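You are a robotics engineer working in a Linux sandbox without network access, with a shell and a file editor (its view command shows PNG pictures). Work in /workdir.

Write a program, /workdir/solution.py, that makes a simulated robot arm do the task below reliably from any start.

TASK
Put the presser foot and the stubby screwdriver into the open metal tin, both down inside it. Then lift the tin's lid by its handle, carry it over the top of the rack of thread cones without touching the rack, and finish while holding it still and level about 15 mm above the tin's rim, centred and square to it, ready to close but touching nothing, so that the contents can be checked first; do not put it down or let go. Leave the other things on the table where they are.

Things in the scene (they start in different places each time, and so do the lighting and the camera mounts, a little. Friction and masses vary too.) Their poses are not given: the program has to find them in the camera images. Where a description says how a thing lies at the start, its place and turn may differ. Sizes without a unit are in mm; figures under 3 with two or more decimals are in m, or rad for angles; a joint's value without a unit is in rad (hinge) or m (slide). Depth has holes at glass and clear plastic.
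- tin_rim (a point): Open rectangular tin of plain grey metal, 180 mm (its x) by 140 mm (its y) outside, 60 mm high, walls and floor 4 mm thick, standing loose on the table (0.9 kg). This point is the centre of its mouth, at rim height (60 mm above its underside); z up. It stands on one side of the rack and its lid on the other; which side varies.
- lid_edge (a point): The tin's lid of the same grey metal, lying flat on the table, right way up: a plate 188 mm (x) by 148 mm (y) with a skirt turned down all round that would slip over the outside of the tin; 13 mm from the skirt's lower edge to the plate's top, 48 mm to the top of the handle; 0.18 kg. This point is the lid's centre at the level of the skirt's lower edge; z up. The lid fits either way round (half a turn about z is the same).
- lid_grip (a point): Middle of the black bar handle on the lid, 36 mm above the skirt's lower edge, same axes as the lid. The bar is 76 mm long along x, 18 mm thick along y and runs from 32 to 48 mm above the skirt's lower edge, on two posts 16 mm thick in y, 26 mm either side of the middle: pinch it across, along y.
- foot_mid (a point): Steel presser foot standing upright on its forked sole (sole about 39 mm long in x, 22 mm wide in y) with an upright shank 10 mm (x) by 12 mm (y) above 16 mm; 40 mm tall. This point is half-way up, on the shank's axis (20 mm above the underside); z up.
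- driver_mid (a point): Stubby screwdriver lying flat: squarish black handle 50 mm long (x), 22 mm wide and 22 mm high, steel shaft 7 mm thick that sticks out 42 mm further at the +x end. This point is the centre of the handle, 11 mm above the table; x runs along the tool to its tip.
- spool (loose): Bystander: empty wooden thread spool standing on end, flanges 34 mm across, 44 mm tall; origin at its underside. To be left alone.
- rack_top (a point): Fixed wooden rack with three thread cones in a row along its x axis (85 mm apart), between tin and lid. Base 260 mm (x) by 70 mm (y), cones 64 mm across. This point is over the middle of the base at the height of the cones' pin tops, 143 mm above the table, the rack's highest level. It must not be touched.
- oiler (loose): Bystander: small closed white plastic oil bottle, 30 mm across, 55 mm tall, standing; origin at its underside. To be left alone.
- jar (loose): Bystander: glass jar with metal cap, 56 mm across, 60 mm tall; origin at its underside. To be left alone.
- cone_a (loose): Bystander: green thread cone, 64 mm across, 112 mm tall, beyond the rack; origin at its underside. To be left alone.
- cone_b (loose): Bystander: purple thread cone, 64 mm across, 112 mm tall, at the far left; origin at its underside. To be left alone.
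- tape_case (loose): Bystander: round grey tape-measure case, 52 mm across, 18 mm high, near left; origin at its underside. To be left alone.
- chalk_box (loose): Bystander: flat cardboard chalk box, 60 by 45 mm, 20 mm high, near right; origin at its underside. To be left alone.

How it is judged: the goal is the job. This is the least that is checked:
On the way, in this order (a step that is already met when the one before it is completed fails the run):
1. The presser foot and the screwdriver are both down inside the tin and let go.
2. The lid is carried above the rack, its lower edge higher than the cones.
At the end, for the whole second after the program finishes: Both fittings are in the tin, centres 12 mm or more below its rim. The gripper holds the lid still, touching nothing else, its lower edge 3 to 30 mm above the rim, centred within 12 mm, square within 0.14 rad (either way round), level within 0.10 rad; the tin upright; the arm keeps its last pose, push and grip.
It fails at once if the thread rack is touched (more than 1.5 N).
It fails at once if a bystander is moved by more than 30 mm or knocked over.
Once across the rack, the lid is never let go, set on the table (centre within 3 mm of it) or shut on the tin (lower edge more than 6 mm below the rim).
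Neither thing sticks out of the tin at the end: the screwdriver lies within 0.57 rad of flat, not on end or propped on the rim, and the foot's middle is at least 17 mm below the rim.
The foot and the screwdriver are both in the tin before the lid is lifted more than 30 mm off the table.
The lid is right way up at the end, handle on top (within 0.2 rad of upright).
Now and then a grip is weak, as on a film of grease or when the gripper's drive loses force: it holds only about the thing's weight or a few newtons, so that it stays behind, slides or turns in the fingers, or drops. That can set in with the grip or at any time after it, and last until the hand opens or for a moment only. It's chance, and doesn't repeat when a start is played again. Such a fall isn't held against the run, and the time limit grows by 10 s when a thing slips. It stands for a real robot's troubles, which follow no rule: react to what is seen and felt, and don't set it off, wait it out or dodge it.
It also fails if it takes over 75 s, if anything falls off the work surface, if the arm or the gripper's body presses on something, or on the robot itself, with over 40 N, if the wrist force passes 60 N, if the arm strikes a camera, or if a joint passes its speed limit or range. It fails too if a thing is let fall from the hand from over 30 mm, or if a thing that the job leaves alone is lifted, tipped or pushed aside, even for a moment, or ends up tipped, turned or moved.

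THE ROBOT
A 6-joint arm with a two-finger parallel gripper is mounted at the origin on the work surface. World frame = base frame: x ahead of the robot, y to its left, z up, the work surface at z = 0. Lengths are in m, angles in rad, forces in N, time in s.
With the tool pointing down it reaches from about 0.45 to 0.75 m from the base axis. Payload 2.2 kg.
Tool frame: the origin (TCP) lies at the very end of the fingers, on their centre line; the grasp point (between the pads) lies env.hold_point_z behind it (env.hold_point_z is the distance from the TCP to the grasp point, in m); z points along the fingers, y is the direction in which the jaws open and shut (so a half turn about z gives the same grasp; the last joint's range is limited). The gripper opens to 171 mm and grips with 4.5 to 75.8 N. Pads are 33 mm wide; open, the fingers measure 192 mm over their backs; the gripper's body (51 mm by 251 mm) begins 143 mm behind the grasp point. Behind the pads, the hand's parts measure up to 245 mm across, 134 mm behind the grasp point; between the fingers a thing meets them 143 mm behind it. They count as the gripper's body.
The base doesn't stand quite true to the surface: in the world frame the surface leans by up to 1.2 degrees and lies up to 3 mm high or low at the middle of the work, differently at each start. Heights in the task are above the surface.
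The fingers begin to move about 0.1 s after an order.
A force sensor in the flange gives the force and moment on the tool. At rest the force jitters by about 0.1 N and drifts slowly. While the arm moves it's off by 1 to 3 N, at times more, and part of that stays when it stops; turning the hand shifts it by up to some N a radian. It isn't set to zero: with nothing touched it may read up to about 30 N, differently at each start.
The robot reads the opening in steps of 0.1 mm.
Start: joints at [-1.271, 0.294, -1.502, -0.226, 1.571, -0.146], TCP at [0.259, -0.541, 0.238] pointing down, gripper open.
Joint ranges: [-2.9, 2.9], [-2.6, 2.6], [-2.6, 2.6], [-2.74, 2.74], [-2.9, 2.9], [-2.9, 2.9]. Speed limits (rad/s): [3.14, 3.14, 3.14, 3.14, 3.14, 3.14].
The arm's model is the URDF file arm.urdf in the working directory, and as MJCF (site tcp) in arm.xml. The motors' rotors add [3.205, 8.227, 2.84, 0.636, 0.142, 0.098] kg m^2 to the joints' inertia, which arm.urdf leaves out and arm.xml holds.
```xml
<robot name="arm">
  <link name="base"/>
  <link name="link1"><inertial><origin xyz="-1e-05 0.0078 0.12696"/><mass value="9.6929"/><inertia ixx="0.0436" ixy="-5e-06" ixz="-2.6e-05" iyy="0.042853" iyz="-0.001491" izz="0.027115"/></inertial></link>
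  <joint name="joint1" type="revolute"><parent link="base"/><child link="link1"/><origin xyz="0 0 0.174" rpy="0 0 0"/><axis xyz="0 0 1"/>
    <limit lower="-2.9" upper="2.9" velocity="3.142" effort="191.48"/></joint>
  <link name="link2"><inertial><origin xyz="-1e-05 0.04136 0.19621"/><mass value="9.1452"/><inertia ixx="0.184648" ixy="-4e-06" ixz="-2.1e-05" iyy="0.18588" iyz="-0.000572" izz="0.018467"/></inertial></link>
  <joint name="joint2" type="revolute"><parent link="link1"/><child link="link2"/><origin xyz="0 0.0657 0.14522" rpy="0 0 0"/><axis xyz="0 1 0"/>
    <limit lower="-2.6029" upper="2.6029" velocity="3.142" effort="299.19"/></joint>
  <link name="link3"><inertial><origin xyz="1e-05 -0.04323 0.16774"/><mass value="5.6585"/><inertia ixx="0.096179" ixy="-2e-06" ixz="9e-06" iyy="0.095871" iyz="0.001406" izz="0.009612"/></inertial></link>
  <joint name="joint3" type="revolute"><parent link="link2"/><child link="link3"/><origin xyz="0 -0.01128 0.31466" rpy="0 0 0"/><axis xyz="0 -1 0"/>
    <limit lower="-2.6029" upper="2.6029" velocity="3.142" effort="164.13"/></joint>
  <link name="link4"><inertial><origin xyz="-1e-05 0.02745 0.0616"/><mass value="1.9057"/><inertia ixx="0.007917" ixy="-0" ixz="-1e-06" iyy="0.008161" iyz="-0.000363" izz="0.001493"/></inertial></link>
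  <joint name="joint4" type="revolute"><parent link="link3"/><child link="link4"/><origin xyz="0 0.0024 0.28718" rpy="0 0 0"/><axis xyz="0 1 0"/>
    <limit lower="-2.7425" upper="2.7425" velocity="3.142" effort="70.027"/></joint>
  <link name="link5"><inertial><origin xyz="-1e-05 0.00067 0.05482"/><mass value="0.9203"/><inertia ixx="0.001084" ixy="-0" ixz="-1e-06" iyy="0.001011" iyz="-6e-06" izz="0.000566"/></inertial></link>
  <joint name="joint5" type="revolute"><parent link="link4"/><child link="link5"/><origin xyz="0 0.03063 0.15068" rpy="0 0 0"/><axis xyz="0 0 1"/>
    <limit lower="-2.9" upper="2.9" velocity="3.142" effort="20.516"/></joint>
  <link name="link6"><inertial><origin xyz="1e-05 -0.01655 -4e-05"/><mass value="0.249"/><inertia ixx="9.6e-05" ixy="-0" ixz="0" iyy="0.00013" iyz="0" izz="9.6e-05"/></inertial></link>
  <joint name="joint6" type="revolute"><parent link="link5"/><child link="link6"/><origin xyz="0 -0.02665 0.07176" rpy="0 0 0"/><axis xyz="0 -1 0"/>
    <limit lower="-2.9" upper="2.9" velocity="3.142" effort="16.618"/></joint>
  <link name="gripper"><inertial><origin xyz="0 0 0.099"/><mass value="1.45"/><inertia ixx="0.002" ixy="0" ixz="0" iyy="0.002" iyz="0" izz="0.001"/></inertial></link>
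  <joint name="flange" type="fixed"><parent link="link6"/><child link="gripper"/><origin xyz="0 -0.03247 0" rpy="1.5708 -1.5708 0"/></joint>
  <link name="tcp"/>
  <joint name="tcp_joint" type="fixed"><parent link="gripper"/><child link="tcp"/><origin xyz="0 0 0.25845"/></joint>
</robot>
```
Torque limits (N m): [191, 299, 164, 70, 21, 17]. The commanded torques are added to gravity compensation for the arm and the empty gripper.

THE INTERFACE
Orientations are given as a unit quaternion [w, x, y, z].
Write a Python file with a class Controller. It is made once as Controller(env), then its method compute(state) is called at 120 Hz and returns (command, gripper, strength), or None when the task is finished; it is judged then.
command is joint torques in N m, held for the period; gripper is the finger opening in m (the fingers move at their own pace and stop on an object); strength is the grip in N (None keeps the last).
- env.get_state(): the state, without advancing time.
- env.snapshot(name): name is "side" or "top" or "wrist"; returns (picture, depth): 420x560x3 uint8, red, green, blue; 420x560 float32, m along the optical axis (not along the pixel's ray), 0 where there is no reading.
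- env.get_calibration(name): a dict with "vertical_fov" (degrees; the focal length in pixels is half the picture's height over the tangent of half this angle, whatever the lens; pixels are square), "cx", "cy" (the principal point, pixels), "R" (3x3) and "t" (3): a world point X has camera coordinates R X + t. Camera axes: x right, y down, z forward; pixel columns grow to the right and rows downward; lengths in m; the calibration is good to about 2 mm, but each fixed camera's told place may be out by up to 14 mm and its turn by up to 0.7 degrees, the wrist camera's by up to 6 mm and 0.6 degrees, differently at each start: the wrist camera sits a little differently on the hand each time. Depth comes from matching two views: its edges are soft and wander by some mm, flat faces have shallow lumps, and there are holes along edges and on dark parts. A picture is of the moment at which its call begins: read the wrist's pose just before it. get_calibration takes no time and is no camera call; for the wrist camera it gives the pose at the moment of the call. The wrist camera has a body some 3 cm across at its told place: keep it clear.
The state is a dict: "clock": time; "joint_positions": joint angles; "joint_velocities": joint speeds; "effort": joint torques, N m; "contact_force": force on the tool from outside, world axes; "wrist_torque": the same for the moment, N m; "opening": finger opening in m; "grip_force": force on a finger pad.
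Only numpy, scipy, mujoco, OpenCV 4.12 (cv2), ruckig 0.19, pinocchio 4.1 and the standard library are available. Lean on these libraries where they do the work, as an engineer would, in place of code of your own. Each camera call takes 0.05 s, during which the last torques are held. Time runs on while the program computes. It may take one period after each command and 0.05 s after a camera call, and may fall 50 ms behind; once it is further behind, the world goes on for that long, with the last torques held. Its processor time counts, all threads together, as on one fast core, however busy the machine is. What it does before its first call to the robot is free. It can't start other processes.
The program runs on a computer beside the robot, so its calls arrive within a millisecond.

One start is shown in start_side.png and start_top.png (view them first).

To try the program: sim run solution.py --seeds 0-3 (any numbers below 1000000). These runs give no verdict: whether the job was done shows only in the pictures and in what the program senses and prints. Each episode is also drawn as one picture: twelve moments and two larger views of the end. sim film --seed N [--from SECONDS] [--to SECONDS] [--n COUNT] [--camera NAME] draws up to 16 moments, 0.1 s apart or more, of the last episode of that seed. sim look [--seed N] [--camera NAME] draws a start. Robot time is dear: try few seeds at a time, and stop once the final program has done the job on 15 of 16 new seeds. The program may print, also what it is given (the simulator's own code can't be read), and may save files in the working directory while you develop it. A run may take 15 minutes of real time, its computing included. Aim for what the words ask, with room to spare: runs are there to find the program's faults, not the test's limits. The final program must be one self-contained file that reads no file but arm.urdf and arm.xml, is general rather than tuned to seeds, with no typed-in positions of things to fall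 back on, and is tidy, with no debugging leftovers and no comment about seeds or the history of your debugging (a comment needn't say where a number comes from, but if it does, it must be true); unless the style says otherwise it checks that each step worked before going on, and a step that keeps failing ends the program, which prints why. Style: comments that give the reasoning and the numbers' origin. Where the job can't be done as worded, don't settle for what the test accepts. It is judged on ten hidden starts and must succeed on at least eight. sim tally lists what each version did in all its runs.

View /workdir/start_side.png

View /workdir/start_top.png

```bash
cd /workdir; ls -la; cat arm.xml; sim --help; nproc; python -V
```

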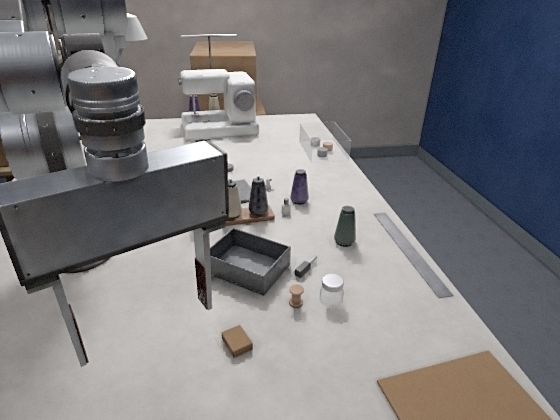

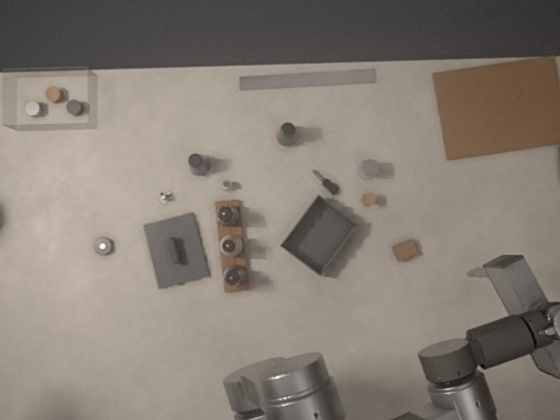

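```text
total 592
drwxr-xr-x  3 agent agent   4096 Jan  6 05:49 .
drwxr-xr-x 23 root  root    4096 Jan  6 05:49 ..
-rw-r--r--  1 agent agent   3069 Jan  1  1970 arm.urdf
-rw-r--r--  1 agent agent   2104 Jan  1  1970 arm.xml
drwxr-xr-x  2 agent agent   4096 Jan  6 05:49 pics
-rw-r--r--  1 agent agent 316821 Jan  1  1970 start_side.png
-rw-r--r--  1 agent agent 266031 Jan  1  1970 start_top.png
<mujoco model="arm">
  <compiler angle="radian" eulerseq="XYZ"/>
  <worldbody>
    <body name="link1" pos="0 0 0.174" euler="0 0 0">
      <joint name="joint1" axis="0 0 1" range="-2.9 2.9" armature="3.21"/>
      <inertial pos="-1e-05 0.0078 0.12696" mass="9.6929" fullinertia="0.0436 0.042853 0.027115 -5e-06 -2.6e-05 -0.001491"/>
      <body name="link2" pos="0 0.0657 0.14522" euler="0 0 0">
        <joint name="joint2" axis="0 1 0" range="-2.6029 2.6029" armature="8.23"/>
        <inertial pos="-1e-05 0.04136 0.19621" mass="9.1452" fullinertia="0.184648 0.18588 0.018467 -4e-06 -2.1e-05 -0.000572"/>
        <body name="link3" pos="0 -0.01128 0.31466" euler="0 0 0">
          <joint name="joint3" axis="0 -1 0" range="-2.6029 2.6029" armature="2.84"/>
          <inertial pos="1e-05 -0.04323 0.16774" mass="5.6585" fullinertia="0.096179 0.095871 0.009612 -2e-06 9e-06 0.001406"/>
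          <body name="link4" pos="0 0.0024 0.28718" euler="0 0 0">
            <joint name="joint4" axis="0 1 0" range="-2.7425 2.7425" armature="0.636"/>
            <inertial pos="-1e-05 0.02745 0.0616" mass="1.9057" fullinertia="0.007917 0.008161 0.001493 -0 -1e-06 -0.000363"/>
            <body name="link5" pos="0 0.03063 0.15068" euler="0 0 0">
              <joint name="joint5" axis="0 0 1" range="-2.9 2.9" armature="0.142"/>
              <inertial pos="-1e-05 0.00067 0.05482" mass="0.9203" fullinertia="0.001084 0.001011 0.000566 -0 -1e-06 -6e-06"/>
              <body name="link6" pos="0 -0.02665 0.07176" euler="0 0 0">
                <joint name="joint6" axis="0 -1 0" range="-2.9 2.9" armature="0.0983"/>
                <inertial pos="1e-05 -0.01655 -4e-05" mass="0.249" fullinertia="9.6e-05 0.00013 9.6e-05 -0 0 0"/>
                <body name="gripper" pos="0 -0.03247 0" euler="1.5708 -1.5708 0">
                  <inertial pos="0 0 0.099" mass="1.45" diaginertia="0.002 0.002 0.001"/>
                  <site name="tcp" pos="0 0 0.25845"/>
                </body>
              </body>
            </body>
          </body>
        </body>
      </body>
    </body>
  </worldbody>
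</mujoco>usage: sim [-h] {run,look,film,tally} ...

positional arguments:
  {run,look,film,tally}

options:
  -h, --help            show this help message and exit
4
Python 3.13.15
```

```bash
cd /workdir; sim run --help; sim look --help; sim film --help; for s in 1 2 3 4 5 6; do sim look --seed $s --camera top; done; sim look --seed 1 --camera wrist; ls pics; sim tally
```

```text
usage: sim run [-h] [--seeds SEEDS] [--film] program

positional arguments:
  program

options:
  -h, --help     show this help message and exit
  --seeds SEEDS
  --film
usage: sim look [-h] [--seed SEED] [--camera CAMERA]

options:
  -h, --help       show this help message and exit
  --seed SEED
  --camera CAMERA
usage: sim film [-h] [--seed SEED] [--from START] [--to STOP] [--n N]
                [--camera CAMERA]

options:
  -h, --help       show this help message and exit
  --seed SEED
  --from START
  --to STOP
  --n N
  --camera CAMERA
picture: /workdir/pics/look_1.png
picture: /workdir/pics/look_2.png
picture: /workdir/pics/look_3.png
picture: /workdir/pics/look_4.png
picture: /workdir/pics/look_5.png
picture: /workdir/pics/look_6.png
picture: /workdir/pics/look_7.png
look_1.png
look_2.png
look_3.png
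look_4.png
look_5.png
look_6.png
look_7.png
no runs yet
```

```bash
cd /workdir; python -c "
import cv2,numpy as np
im=[cv2.imread(f'pics/look_{i}.png') for i in range(1,8)]
print([i.shape for i in im])
cv2.imwrite('m.png',np.vstack([np.hstack(im[0:3]),np.hstack(im[3:6])]))"
```

View /workdir/m.png

View /workdir/pics/look_7.png

```text
[(420, 560, 3), (420, 560, 3), (420, 560, 3), (420, 560, 3), (420, 560, 3), (420, 560, 3), (420, 560, 3)]
```

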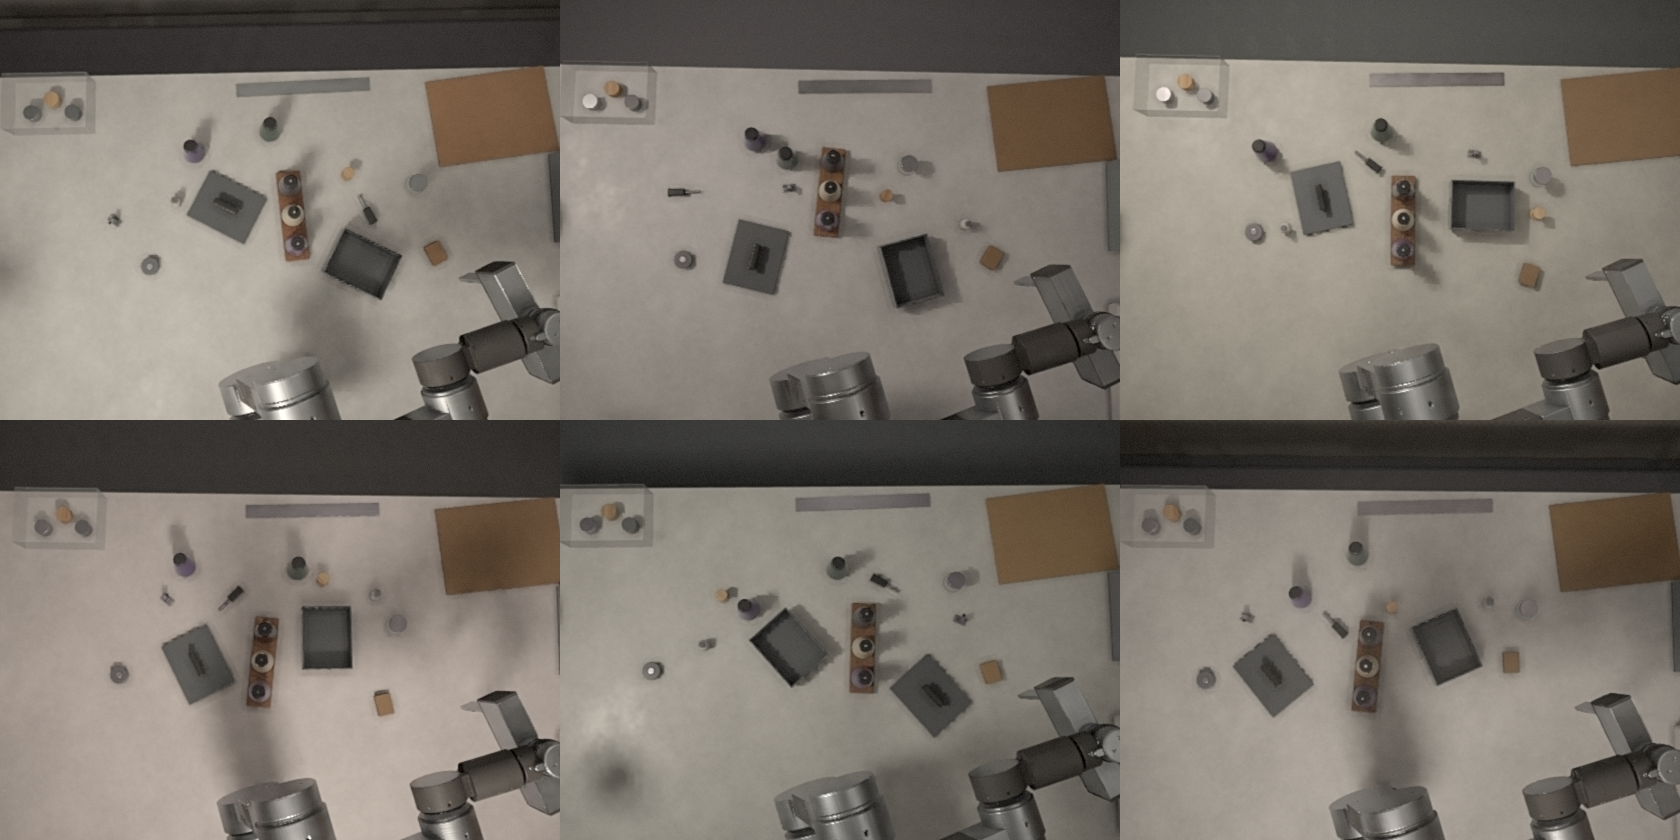

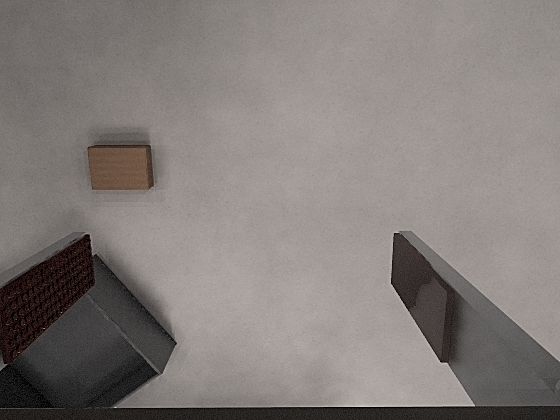

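```bash
cd /workdir; mkdir -p data; cat > p0.py <<'E'
import numpy as np, pickle, time
class Controller:
    def __init__(s, env):
        s.env=env; s.n=0
        print(env.hold_point_z, [a for a in dir(env) if a[0]!='_'])
    def compute(s, st):
        print(st)
        d={}
        for c in ('top','side','wrist'):
            k=s.env.get_calibration(c); print(c,k)
            d[c]=(k,)+tuple(s.env.snapshot(c))
        d['st']=st
        print(s.env.get_state())
        pickle.dump(d,open('data/p0.pkl','wb'))
        return None
E
sim run p0.py --seeds 1; cat > k.py <<'E'
import mujoco,numpy as np,pickle,cv2
np.set_printoptions(precision=4,suppress=True)
m=mujoco.MjModel.from_xml_path('arm.xml');d=mujoco.MjData(m)
D=pickle.load(open('data/p0.pkl','rb'))
d.qpos[:]=D['st']['joint_positions'];mujoco.mj_forward(m,d)
p=d.site_xpos[0];R=d.site_xmat[0].reshape(3,3);print(p,R)
print(d.xpos)
for c in ('top','side','wrist'):
    k=D[c][0];Rc=np.array(k['R']);t=np.array(k['t']);print(c,-Rc.T@t)
print(R.T@(-Rc.T@t-p),R.T@Rc.T)
ims=[]
for c in ('top','side','wrist'):
    k,im,z=D[c];f=210/np.tan(np.radians(k['vertical_fov'])/2)
    v,u=np.mgrid[:420,:560];P=np.dstack([(u-k['cx'])/f*z,(v-k['cy'])/f*z,z]);P=(P-k['t'])@np.array(k['R'])
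    h=cv2.applyColorMap(np.clip((P[...,2]+.02)/.12*255,0,255).astype('u1'),cv2.COLORMAP_TURBO);h[z==0]=0
    ims.append(np.vstack([im[...,::-1],h]))
cv2.imwrite('m.png',np.hstack(ims))
E
python k.py
```

View /workdir/m.png

```text
seed 1: ran (1.45 s)
  peaks (forces smoothed over 0.04 s; joint_speed as a share of its limit): {'wrist_N': 2.94, 'joint_speed': 0.04}
  printed:
    0.0115 ['Unreachable', 'get_calibration', 'get_state', 'hold_point_z', 'snapshot']
    {'clock': 0.0, 'joint_positions': array([-1.27147116,  0.30237022, -1.51288629, -0.21981941,  1.57072628,
           -0.1462996 ]), 'joint_velocities': array([-1.46047485e-04,  1.52154231e-04, -6.71345708e-04, -3.63236149e-05,
            8.41635577e-04,  6.49180441e-04]), 'effort': array([ 6.59579380e-01, -4.40805696e+01,  2.86196374e+01, -6.74741904e+00,
            4.32328019e-02,  9.67378810e-03]), 'contact_force': array([ 0.68862523, -5.81132145, -2.45187679]), 'wrist_torque': array([0.0223546 , 0.0119676 , 0.00197778]), 'grip_force': 0.0, 'opening': 0.17145}
    top {'vertical_fov': 41.52933226060695, 'cx': 271.09444015880723, 'cy': 203.2619872386925, 'R': array([[-0.01997642, -0.99977241, -0.00748823],
           [-0.99665023,  0.02050701, -0.07916935],
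           [ 0.0793049 ,  0.00588162, -0.99683306]]), 't': array([0.01505942, 0.53755651, 1.57638848])}
    side {'vertical_fov': 54.09839901713489, 'cx': 280.3194389548905, 'cy': 205.72250401924435, 'R': array([[ 0.9791955 , -0.19831439, -0.04298348],
           [-0.13804936, -0.4957957 , -0.85739664],
           [ 0.14872307,  0.84549277, -0.51285809]]), 't': array([-0.53106987,  0.15315336,  1.12763536])}
    wrist {'vertical_fov': 51.60324030615785, 'cx': 282.375507274155, 'cy': 209.4846775597131, 'R': array([[-0.90226342, -0.4311734 , -0.00319646],
           [-0.41799344,  0.87281563,  0.25194119],
           [-0.10584042,  0.22865342, -0.96773727]]), 't': array([-0.01763983,  0.5421477 ,  0.62153733])}
    {'clock': 0.15, 'joint_positions': array([-1.27147374,  0.30227521, -1.51276114, -0.21991459,  1.57072281,
           -0.14630017]), 'joint_velocities': array([ 1.29997463e-03, -5.13489312e-04, -1.63695616e-04,  5.60450168e-05,
           -4.99944885e-04,  4.73917086e-04]), 'effort': array([ 6.54135924e-01, -4.25168145e+01,  2.80947852e+01, -6.67809431e+00,
            5.31226936e-02,  7.16568609e-03]), 'contact_force': array([ 0.55503233, -5.77353556, -2.21844892]), 'wrist_torque': array([ 0.01319226, -0.00840079, -0.01121322]), 'grip_force': 0.0, 'opening': 0.17145}
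1 run
[ 0.2566 -0.535   0.2271] [[ 0.4309 -0.9024 -0.0073]
 [-0.9021 -0.431   0.0235]
 [-0.0244 -0.0035 -0.9997]]
[[ 0.      0.      0.    ]
 [ 0.      0.      0.174 ]
 [ 0.0628  0.0194  0.3192]
 [ 0.0796 -0.0735  0.6196]
 [ 0.1641 -0.339   0.5501]
 [ 0.2378 -0.4739  0.5464]
 [ 0.2587 -0.5419  0.518 ]
 [ 0.2585 -0.5411  0.4855]]
top [ 0.411  -0.0052  1.6141]
side [ 0.3735 -0.9828  0.6868]
wrist [ 0.2765 -0.6229  0.4648]
[ 0.0821  0.0191 -0.2398] [[ 0.0002 -0.9736 -0.2283]
 [ 1.      0.0001  0.0004]
 [-0.0003 -0.2283  0.9736]]
```

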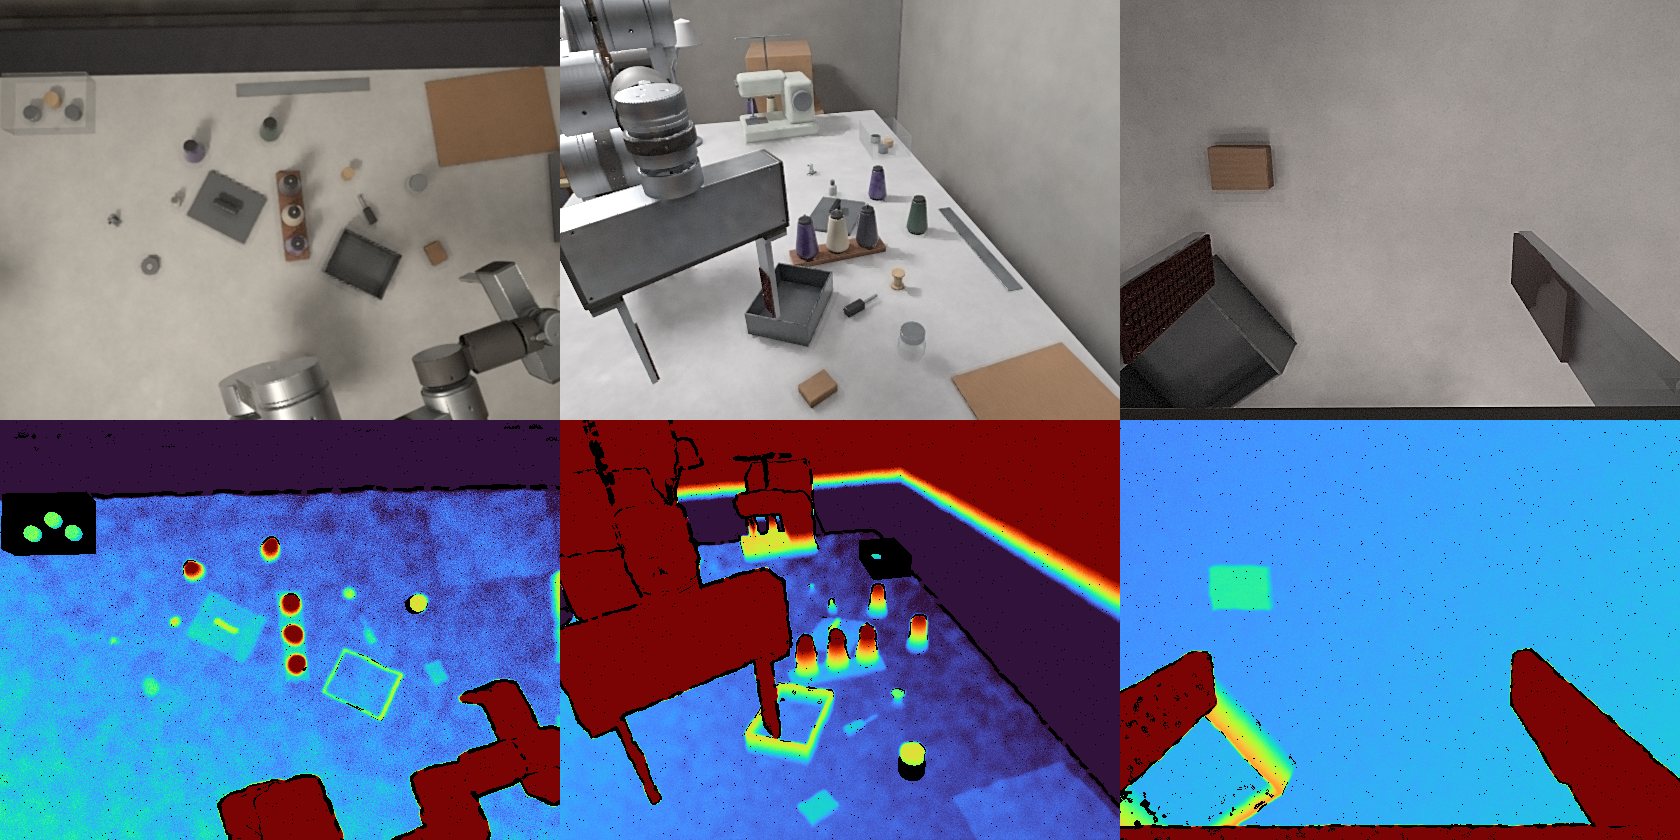

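```bash
cd /workdir; cat > p1.py <<'E'
import numpy as np, pickle, time, mujoco, ruckig
from scipy.spatial.transform import Rotation as Rot
DT=1/120
DOWN=np.diag([1.,-1,-1])
class Controller:
    def __init__(s, env):
        s.env=env
        s.m=mujoco.MjModel.from_xml_path('arm.xml'); s.m.opt.gravity[:]=0; s.d=mujoco.MjData(s.m)
        s.g=s.run(); s.open=0.171; s.I=np.zeros(6); s.log=[]; s.views=[]; s.qr=None
    def fk(s,q):
        s.d.qpos[:]=q; mujoco.mj_kinematics(s.m,s.d); return s.d.site_xpos[0].copy(), s.d.site_xmat[0].reshape(3,3).copy()
    def pose(s,c):
        az,r,z,yaw,a,b=c
        return np.array([r*np.cos(az),r*np.sin(az),z]), Rot.from_euler('ZYX',[yaw,a,b]).as_matrix()@DOWN
    def ik(s,c,q):
        p,R=s.pose(c); J=np.zeros((6,6)); q=q.copy()
        for i in range(8):
            p0,R0=s.fk(q); e=np.r_[p-p0,Rot.from_matrix(R@R0.T).as_rotvec()]
            if abs(e).max()<1e-7: break
            mujoco.mj_comPos(s.m,s.d); mujoco.mj_jacSite(s.m,s.d,J[:3],J[3:],0)
            q+=np.linalg.solve(J,e)
        return q
    def move(s,c):
        i=ruckig.InputParameter(6); i.current_position=list(s.c); i.target_position=list(c)
        i.max_velocity=[1.0,.4,.4,2.,1,1]; i.max_acceleration=[2.5,1.5,1.5,6,3,3]; i.max_jerk=[15,10,10,40,20,20]
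        T=ruckig.Trajectory(6); ruckig.Ruckig(6).calculate(i,T); t0=s.st['clock']
        while True:
            t=s.st['clock']-t0
            qs=[s.ik(T.at_time(min(max(t+k*DT,0),T.duration))[0],s.qr) for k in (-1,0,1)]
            s.qr=qs[1]; s.vr=(qs[2]-qs[0])/2/DT; s.ar=(qs[2]-2*qs[1]+qs[0])/DT**2
            if t>T.duration+DT: break
            yield
        s.c=np.array(c)
    def wait(s,T):
        t0=s.st['clock']
        while s.st['clock']<t0+T: yield
    def snap(s,tag):
        yield from s.wait(.15)
        st=s.env.get_state(); k=s.env.get_calibration('wrist'); im,z=s.env.snapshot('wrist')
        s.views.append(dict(tag=tag,st=st,k=k,im=im,z=z,tcp=s.fk(st['joint_positions'])))
        yield
    def run(s):
        s.qr=s.st['joint_positions'].copy(); s.vr=np.zeros(6); s.ar=np.zeros(6)
        p,R=s.fk(s.qr); e=Rot.from_matrix(R@DOWN).as_euler('ZYX')
        s.c=np.r_[np.arctan2(p[1],p[0]),np.hypot(*p[:2]),p[2],e]
        top=(s.env.get_calibration('top'),)+tuple(s.env.snapshot('top'))
        yield
        for az in (-.62,-.21,.21,.62):
            yield from s.move([az,.63,.30,az,-.15,0]); yield from s.snap('survey')
        for az,dy in ((.3,1.57),(.3,-1.57),(-.3,-1.57),(-.3,1.57)):
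            yield from s.move([az,.58,.21,az+dy,0,0]); yield from s.snap('cal')
        s.open=0.06
        for az in (-.5,0,.5):
            yield from s.move([az,.62,.18,az,0,0]); yield from s.snap('low')
        s.open=0
        yield from s.wait(1.); yield from s.snap('closed')
        t=time.process_time()
        while time.process_time()<t+.5: pass
        yield from s.wait(1.)
        pickle.dump(dict(v=s.views,log=s.log,top=top),open('data/s_%d.pkl'%int(abs(top[0]['cx'])*1000),'wb'))
    def compute(s,st):
        s.st=st
        try: next(s.g)
        except StopIteration: return None
        q,v=st['joint_positions'],st['joint_velocities']
        s.d.qpos[:]=q; s.d.qvel[:]=s.vr; mujoco.mj_forward(s.m,s.d)
        M=np.zeros((6,6)); 
        for j in range(6): mujoco.mj_mulM(s.m,s.d,M[j],np.eye(6)[j])
        w=25; e=s.qr-q; s.I+=e*DT
        tau=M@(s.ar+w*w*e+1.6*w*(s.vr-v)+w**3*.2*s.I)+s.d.qfrc_bias
        s.log.append(np.r_[st['clock'],q,v,s.qr,s.vr,s.ar,tau,st['contact_force'],st['opening'],st['grip_force']])
        return tau,s.open,30
E
sim run p1.py --seeds 1; ls data
```

```text
seed 1: ran (20.02 s, 0.27 s of it while the program computed)
  peaks (forces smoothed over 0.04 s; joint_speed as a share of its limit): {'wrist_N': 3.09, 'joint_speed': 0.78}
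seed 1 drawn, picture: /workdir/pics/film_2_1.png
1 run
p0.pkl
s_271094.pkl
```

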